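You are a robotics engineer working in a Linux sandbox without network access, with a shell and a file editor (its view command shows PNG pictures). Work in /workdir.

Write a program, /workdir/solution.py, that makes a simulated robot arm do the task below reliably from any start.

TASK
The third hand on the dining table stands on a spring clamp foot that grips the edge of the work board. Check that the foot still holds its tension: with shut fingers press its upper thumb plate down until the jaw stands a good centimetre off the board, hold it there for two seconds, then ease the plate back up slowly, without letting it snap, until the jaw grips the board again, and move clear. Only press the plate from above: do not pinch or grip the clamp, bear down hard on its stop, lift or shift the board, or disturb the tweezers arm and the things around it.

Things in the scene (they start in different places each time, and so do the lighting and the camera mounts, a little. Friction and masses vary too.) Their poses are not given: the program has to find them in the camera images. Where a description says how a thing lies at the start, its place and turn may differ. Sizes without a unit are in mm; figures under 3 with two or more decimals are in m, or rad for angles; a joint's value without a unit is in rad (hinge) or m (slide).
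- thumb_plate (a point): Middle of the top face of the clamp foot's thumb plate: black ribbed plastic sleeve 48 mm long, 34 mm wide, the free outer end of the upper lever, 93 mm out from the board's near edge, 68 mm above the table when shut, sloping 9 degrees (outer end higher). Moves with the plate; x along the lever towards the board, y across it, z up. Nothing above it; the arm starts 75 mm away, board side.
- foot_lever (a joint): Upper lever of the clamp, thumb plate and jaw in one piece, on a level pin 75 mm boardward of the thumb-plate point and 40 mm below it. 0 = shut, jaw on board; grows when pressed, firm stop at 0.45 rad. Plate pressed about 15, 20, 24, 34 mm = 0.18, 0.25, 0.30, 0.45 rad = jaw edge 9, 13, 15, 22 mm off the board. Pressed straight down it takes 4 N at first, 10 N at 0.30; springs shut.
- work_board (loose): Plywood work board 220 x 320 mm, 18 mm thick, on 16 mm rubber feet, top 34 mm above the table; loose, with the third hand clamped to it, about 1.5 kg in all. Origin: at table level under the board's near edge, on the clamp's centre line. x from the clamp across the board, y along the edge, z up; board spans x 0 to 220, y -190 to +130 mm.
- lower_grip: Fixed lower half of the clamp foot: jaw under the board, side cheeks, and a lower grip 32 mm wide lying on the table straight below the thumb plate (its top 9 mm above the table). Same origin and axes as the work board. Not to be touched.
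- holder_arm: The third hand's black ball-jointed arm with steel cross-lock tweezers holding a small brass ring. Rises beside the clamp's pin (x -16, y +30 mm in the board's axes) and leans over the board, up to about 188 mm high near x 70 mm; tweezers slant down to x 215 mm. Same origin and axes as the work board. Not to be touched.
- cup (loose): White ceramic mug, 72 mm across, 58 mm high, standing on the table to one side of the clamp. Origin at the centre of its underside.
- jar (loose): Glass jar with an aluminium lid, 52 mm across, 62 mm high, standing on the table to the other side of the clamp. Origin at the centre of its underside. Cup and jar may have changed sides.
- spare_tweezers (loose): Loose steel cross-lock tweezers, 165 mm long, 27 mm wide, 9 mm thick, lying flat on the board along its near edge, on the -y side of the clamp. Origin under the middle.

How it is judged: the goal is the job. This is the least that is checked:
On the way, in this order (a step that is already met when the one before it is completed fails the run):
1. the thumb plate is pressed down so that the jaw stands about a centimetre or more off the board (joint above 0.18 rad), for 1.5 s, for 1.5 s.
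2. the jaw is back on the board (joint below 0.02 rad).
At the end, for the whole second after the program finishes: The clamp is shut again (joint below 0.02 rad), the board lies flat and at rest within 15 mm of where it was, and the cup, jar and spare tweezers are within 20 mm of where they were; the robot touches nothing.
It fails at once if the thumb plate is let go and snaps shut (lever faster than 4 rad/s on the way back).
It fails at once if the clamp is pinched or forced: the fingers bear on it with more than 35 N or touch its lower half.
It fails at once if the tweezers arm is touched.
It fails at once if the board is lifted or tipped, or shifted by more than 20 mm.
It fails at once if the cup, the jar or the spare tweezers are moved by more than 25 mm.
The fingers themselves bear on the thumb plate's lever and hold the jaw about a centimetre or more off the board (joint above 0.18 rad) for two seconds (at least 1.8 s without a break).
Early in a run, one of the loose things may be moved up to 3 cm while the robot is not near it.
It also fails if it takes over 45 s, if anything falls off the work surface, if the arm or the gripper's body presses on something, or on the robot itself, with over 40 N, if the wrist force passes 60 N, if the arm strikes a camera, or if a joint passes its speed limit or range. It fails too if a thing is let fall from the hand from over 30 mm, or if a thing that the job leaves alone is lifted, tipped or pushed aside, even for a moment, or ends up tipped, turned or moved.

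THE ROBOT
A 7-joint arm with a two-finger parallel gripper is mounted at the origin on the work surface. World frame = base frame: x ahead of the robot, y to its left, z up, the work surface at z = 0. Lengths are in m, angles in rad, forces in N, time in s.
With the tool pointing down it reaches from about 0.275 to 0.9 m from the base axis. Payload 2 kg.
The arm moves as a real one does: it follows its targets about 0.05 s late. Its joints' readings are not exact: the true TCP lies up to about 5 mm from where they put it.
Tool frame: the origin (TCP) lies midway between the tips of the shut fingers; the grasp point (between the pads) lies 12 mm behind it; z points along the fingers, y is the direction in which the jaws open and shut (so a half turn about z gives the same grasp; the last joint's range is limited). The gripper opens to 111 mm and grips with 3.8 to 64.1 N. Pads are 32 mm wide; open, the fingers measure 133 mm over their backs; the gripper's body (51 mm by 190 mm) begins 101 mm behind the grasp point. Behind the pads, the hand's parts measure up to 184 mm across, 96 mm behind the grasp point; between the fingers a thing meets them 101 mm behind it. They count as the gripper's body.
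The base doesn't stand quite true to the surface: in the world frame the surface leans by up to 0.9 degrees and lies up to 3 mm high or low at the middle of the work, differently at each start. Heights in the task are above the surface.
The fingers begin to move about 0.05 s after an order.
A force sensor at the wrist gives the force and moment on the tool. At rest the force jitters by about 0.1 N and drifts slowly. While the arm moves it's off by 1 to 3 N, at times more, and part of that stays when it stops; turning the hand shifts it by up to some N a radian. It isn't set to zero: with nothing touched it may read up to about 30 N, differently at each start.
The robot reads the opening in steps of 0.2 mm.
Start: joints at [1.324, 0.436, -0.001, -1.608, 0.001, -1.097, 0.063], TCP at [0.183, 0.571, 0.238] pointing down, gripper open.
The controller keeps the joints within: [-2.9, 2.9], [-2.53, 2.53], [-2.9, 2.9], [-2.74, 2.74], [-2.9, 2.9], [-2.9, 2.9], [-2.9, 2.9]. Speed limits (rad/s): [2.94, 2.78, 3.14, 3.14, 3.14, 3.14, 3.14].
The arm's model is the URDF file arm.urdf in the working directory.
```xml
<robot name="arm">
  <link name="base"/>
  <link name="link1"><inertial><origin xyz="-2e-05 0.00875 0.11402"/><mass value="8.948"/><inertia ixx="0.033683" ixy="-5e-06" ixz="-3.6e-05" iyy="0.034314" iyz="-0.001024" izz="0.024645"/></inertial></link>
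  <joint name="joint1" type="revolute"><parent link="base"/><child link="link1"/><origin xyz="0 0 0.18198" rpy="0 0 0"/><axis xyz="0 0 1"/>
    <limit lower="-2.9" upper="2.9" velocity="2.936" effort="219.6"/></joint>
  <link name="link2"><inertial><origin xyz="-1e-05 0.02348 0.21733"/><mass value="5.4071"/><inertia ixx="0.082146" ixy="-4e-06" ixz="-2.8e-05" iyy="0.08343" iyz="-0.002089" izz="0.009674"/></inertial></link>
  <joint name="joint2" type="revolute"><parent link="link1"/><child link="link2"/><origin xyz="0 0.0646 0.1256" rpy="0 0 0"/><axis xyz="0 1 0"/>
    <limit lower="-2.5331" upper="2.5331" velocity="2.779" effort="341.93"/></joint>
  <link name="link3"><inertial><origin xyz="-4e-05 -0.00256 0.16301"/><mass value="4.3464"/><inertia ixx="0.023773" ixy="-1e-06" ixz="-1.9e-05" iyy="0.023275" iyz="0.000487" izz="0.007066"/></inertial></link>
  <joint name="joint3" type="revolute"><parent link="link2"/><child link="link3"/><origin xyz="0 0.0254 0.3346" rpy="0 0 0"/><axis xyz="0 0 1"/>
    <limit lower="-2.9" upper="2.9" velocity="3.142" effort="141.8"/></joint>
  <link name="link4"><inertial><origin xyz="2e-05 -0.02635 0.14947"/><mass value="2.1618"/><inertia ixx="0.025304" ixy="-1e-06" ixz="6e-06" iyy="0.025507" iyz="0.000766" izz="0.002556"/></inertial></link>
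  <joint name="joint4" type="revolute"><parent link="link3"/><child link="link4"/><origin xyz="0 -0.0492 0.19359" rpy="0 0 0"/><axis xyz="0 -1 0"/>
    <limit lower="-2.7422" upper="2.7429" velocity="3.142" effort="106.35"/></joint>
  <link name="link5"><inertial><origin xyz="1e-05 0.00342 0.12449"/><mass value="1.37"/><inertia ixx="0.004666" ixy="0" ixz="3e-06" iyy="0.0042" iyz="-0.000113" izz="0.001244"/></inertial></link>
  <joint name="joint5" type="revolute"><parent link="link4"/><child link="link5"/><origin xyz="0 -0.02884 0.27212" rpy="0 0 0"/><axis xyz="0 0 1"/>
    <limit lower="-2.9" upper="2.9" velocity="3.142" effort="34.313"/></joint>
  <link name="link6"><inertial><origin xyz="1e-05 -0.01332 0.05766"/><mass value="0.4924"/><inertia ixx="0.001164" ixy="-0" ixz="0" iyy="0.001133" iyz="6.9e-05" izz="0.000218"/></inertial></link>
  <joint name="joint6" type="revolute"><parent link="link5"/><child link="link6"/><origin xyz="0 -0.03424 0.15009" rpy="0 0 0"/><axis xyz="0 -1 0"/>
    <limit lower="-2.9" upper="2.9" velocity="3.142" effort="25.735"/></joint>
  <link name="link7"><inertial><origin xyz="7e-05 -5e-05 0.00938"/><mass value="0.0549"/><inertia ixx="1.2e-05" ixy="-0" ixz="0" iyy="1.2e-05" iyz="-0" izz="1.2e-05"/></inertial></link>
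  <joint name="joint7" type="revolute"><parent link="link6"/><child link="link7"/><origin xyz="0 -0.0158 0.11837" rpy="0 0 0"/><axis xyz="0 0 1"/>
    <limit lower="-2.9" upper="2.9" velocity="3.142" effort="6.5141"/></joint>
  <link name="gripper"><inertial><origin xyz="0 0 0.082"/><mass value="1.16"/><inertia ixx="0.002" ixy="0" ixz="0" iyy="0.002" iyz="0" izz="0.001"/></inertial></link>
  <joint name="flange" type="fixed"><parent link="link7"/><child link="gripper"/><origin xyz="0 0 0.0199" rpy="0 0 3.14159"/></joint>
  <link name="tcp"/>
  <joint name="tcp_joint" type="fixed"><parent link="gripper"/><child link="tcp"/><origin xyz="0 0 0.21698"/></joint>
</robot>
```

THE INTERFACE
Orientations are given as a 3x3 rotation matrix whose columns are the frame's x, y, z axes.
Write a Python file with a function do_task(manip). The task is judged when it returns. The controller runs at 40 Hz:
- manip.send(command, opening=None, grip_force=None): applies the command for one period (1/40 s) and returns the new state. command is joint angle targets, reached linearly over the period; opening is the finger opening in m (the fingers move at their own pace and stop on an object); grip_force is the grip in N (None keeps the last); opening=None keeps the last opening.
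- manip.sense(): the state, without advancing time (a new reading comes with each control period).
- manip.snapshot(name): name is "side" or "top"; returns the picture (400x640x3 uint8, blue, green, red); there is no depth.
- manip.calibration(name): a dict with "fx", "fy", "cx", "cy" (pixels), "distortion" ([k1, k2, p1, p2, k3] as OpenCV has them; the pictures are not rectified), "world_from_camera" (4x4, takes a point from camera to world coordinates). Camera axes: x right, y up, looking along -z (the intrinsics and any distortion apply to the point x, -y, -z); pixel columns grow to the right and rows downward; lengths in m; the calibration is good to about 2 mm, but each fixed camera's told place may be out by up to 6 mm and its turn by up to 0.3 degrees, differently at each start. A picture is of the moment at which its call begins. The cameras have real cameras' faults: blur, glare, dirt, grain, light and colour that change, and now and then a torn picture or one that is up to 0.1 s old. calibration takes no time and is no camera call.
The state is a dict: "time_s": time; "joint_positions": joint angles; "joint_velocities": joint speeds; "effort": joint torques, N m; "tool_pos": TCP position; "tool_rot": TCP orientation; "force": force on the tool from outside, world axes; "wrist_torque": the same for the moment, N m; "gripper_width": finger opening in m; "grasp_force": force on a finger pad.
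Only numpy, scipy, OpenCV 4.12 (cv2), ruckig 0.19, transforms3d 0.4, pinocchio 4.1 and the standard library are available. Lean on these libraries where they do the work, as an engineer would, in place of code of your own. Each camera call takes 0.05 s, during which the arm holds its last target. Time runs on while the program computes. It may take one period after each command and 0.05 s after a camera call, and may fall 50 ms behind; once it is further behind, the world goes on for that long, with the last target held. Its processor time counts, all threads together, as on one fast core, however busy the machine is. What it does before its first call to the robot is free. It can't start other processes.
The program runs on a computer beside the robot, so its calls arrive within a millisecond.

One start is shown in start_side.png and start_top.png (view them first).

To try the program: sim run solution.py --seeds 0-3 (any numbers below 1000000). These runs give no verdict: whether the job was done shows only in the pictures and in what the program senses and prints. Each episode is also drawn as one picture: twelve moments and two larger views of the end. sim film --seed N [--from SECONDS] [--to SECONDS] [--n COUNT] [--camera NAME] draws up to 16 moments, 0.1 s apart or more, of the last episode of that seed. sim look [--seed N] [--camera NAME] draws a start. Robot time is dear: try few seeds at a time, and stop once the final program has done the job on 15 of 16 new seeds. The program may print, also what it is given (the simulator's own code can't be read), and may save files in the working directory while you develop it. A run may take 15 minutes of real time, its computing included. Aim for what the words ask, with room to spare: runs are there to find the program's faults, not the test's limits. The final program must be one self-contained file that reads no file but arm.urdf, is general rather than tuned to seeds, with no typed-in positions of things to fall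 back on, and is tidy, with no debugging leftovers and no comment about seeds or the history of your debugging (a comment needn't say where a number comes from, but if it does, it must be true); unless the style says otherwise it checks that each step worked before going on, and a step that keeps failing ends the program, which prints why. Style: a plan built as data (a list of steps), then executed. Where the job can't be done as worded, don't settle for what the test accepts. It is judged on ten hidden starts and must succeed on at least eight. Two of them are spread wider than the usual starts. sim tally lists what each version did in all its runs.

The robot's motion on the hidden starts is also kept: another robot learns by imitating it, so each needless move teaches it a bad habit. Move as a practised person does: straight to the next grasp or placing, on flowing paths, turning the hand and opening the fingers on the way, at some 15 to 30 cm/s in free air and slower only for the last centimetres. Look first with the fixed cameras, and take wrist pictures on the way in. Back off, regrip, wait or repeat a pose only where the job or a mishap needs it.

View /workdir/start_side.png

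View /workdir/start_top.png

```bash
cd /workdir; ls -la; sim --help; cat arm.urdf | head -20; nproc; python3 -c "import matplotlib; print(matplotlib.__version__)"
```

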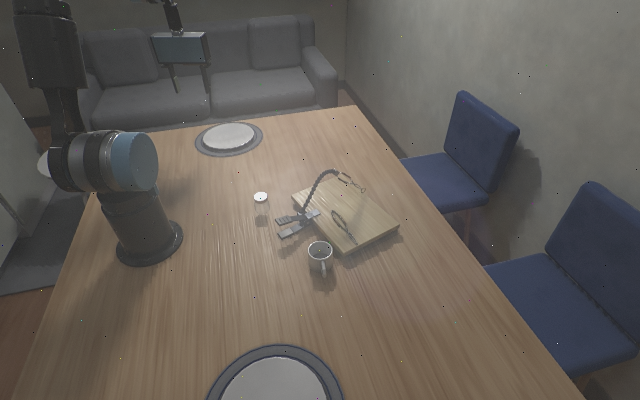

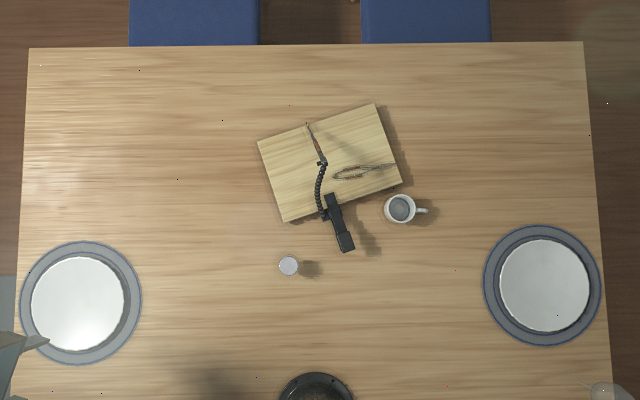

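```text
total 612
drwxr-xr-x  3 agent agent   4096 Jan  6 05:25 .
drwxr-xr-x 23 root  root    4096 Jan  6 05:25 ..
-rw-r--r--  1 agent agent   3482 Jan  1  1970 arm.urdf
drwxr-xr-x  2 agent agent   4096 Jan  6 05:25 pics
-rw-r--r--  1 agent agent 293172 Jan  1  1970 start_side.png
-rw-r--r--  1 agent agent 314192 Jan  1  1970 start_top.png
usage: sim [-h] {run,look,film,tally} ...

positional arguments:
  {run,look,film,tally}

options:
  -h, --help            show this help message and exit
<robot name="arm">
  <link name="base"/>
  <link name="link1"><inertial><origin xyz="-2e-05 0.00875 0.11402"/><mass value="8.948"/><inertia ixx="0.033683" ixy="-5e-06" ixz="-3.6e-05" iyy="0.034314" iyz="-0.001024" izz="0.024645"/></inertial></link>
  <joint name="joint1" type="revolute"><parent link="base"/><child link="link1"/><origin xyz="0 0 0.18198" rpy="0 0 0"/><axis xyz="0 0 1"/>
    <limit lower="-2.9" upper="2.9" velocity="2.936" effort="219.6"/></joint>
  <link name="link2"><inertial><origin xyz="-1e-05 0.02348 0.21733"/><mass value="5.4071"/><inertia ixx="0.082146" ixy="-4e-06" ixz="-2.8e-05" iyy="0.08343" iyz="-0.002089" izz="0.009674"/></inertial></link>
  <joint name="joint2" type="revolute"><parent link="link1"/><child link="link2"/><origin xyz="0 0.0646 0.1256" rpy="0 0 0"/><axis xyz="0 1 0"/>
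    <limit lower="-2.5331" upper="2.5331" velocity="2.779" effort="341.93"/></joint>
  <link name="link3"><inertial><origin xyz="-4e-05 -0.00256 0.16301"/><mass value="4.3464"/><inertia ixx="0.023773" ixy="-1e-06" ixz="-1.9e-05" iyy="0.023275" iyz="0.000487" izz="0.007066"/></inertial></link>
  <joint name="joint3" type="revolute"><parent link="link2"/><child link="link3"/><origin xyz="0 0.0254 0.3346" rpy="0 0 0"/><axis xyz="0 0 1"/>
    <limit lower="-2.9" upper="2.9" velocity="3.142" effort="141.8"/></joint>
  <link name="link4"><inertial><origin xyz="2e-05 -0.02635 0.14947"/><mass value="2.1618"/><inertia ixx="0.025304" ixy="-1e-06" ixz="6e-06" iyy="0.025507" iyz="0.000766" izz="0.002556"/></inertial></link>
  <joint name="joint4" type="revolute"><parent link="link3"/><child link="link4"/><origin xyz="0 -0.0492 0.19359" rpy="0 0 0"/><axis xyz="0 -1 0"/>
    <limit lower="-2.7422" upper="2.7429" velocity="3.142" effort="106.35"/></joint>
  <link name="link5"><inertial><origin xyz="1e-05 0.00342 0.12449"/><mass value="1.37"/><inertia ixx="0.004666" ixy="0" ixz="3e-06" iyy="0.0042" iyz="-0.000113" izz="0.001244"/></inertial></link>
  <joint name="joint5" type="revolute"><parent link="link4"/><child link="link5"/><origin xyz="0 -0.02884 0.27212" rpy="0 0 0"/><axis xyz="0 0 1"/>
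    <limit lower="-2.9" upper="2.9" velocity="3.142" effort="34.313"/></joint>
  <link name="link6"><inertial><origin xyz="1e-05 -0.01332 0.05766"/><mass value="0.4924"/><inertia ixx="0.001164" ixy="-0" ixz="0" iyy="0.001133" iyz="6.9e-05" izz="0.000218"/></inertial></link>
  <joint name="joint6" type="revolute"><parent link="link5"/><child link="link6"/><origin xyz="0 -0.03424 0.15009" rpy="0 0 0"/><axis xyz="0 -1 0"/>
    <limit lower="-2.9" upper="2.9" velocity="3.142" effort="25.735"/></joint>
4
Traceback (most recent call last):
  File "<string>", line 1, in <module>
    import matplotlib; print(matplotlib.__version__)
    ^^^^^^^^^^^^^^^^^
ModuleNotFoundError: No module named 'matplotlib'
```

```bash
cd /workdir; for c in run look film tally; do sim $c --help; done; ls pics; python3 -c "
import cv2
for n,b in (('top',(240,85,450,295)),('side',(230,130,420,300))):
    im=cv2.imread(f'start_{n}.png')[b[1]:b[3],b[0]:b[2]]
    cv2.imwrite(f'/tmp/z_{n}.png',cv2.resize(im,None,fx=5,fy=5,interpolation=cv2.INTER_CUBIC))
"
```

View /tmp/z_top.png

View /tmp/z_side.png

```text
usage: sim run [-h] [--seeds SEEDS] [--film] program

positional arguments:
  program

options:
  -h, --help     show this help message and exit
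  --seeds SEEDS
  --film
usage: sim look [-h] [--seed SEED] [--camera CAMERA]

options:
  -h, --help       show this help message and exit
  --seed SEED
  --camera CAMERA
usage: sim film [-h] [--seed SEED] [--from START] [--to STOP] [--n N]
                [--camera CAMERA]

options:
  -h, --help       show this help message and exit
  --seed SEED
  --from START
  --to STOP
  --n N
  --camera CAMERA
usage: sim tally [-h] [program]

positional arguments:
  program

options:
  -h, --help  show this help message and exit
```

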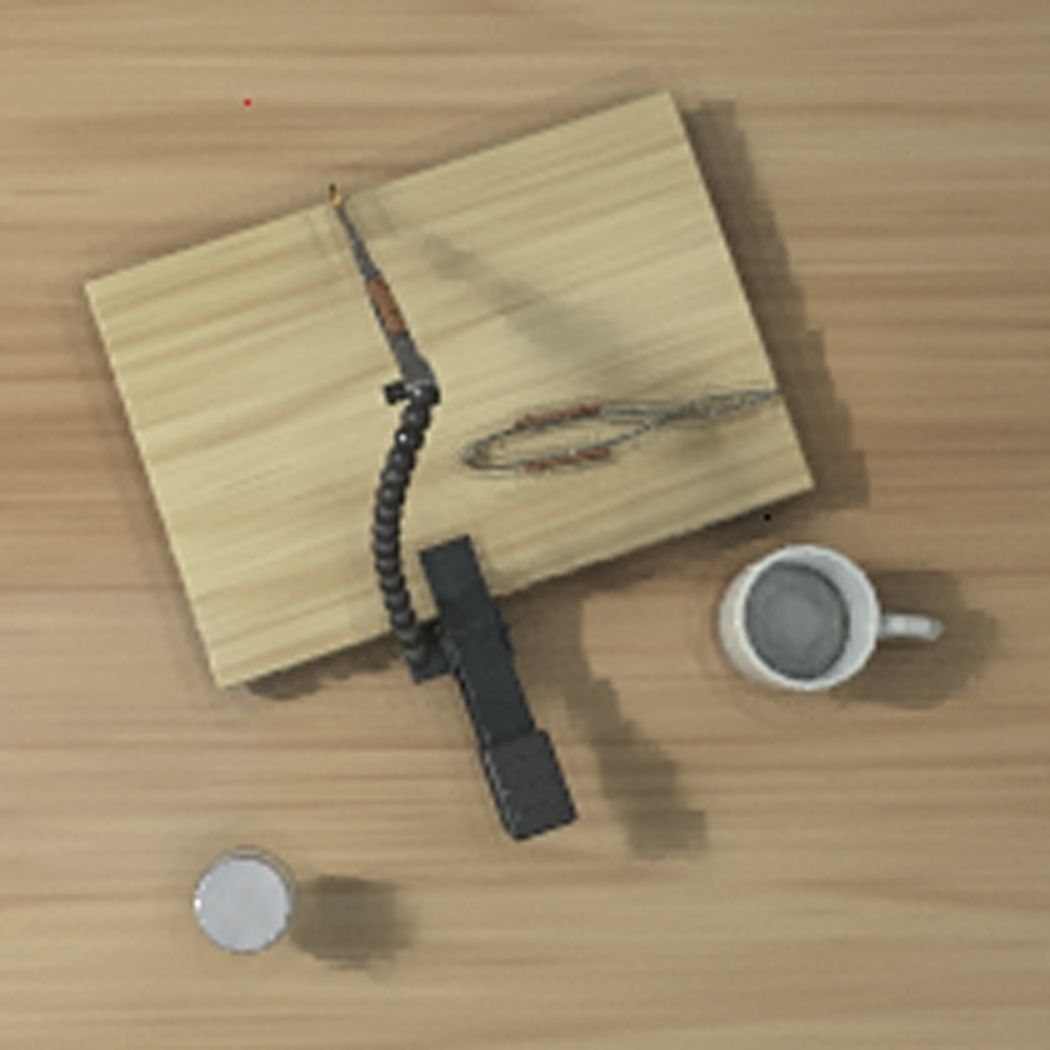

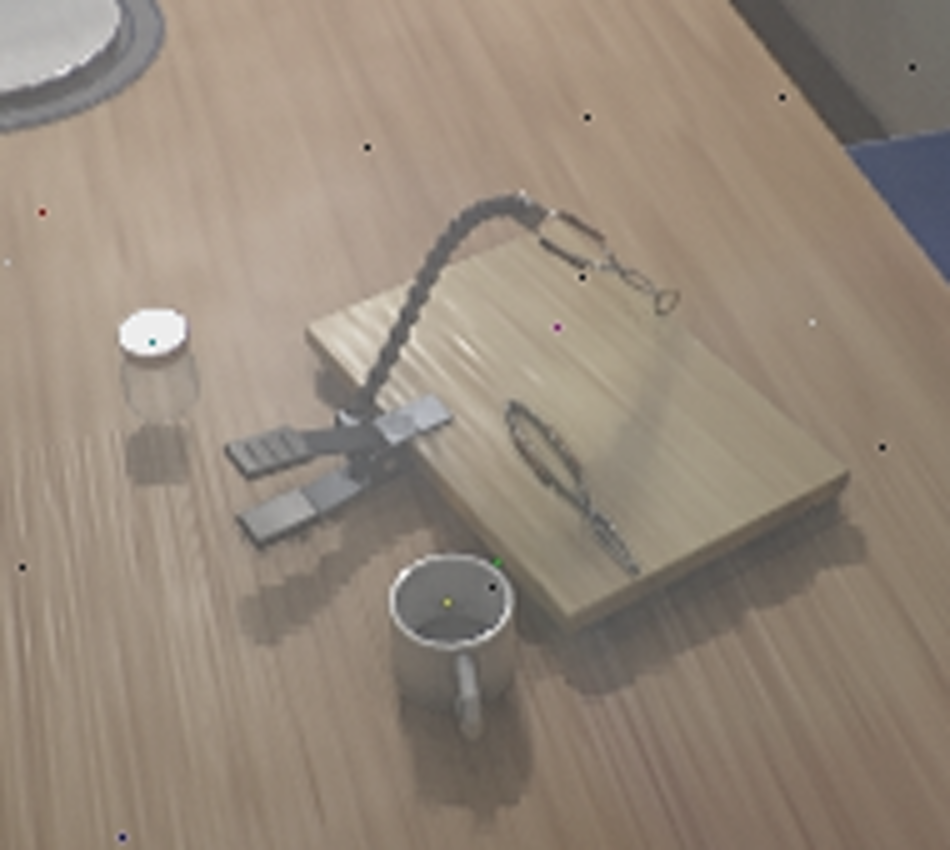

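```bash
cd /workdir; time sim look --seed 1; sim look --seed 1 --camera top; ls -la pics
mkdir -p dev data; cat > dev/grab.py <<'E'
import numpy as np, pickle, time, hashlib
def do_task(manip):
    d={'cal':{n:manip.calibration(n) for n in('top','side')},'s':manip.sense(),'top':[],'side':[]}
    for i in range(3):
        for n in('top','side'): d[n].append(manip.snapshot(n))
    name='data/%d.pkl'%(time.time()*1000)
    pickle.dump(d,open('/workdir/'+name,'wb'))
    print(name, manip.sense()['time_s'])
E
time sim run dev/grab.py --seeds 0-1; ls data pics
```

```text
picture: /workdir/pics/look_1.png
picture: /workdir/pics/look_2.png
total 656
drwxr-xr-x 2 agent agent   4096 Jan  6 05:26 .
drwxr-xr-x 3 agent agent   4096 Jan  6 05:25 ..
-rw-r--r-- 1 agent agent 329337 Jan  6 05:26 look_1.png
-rw-r--r-- 1 agent agent 329629 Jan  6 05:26 look_2.png
seed 0: ran (1.6 s)
  peaks (forces smoothed over 0.04 s; joint_speed as a share of its limit): {'wrist_N': 0.01, 'joint_speed': 0.0}
  printed:
    data/1799213217889.pkl 0.3
seed 1: ran (1.6 s)
  peaks (forces smoothed over 0.04 s; joint_speed as a share of its limit): {'wrist_N': 0.02, 'joint_speed': 0.0}
  printed:
    data/1799213217005.pkl 0.3
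2 run
data:
1799213217005.pkl
1799213217889.pkl

pics:
look_1.png
look_2.png

real	0m2.456s
user	0m0.041s
sys	0m0.000s

real	0m4.148s
user	0m0.023s
sys	0m0.008s
```

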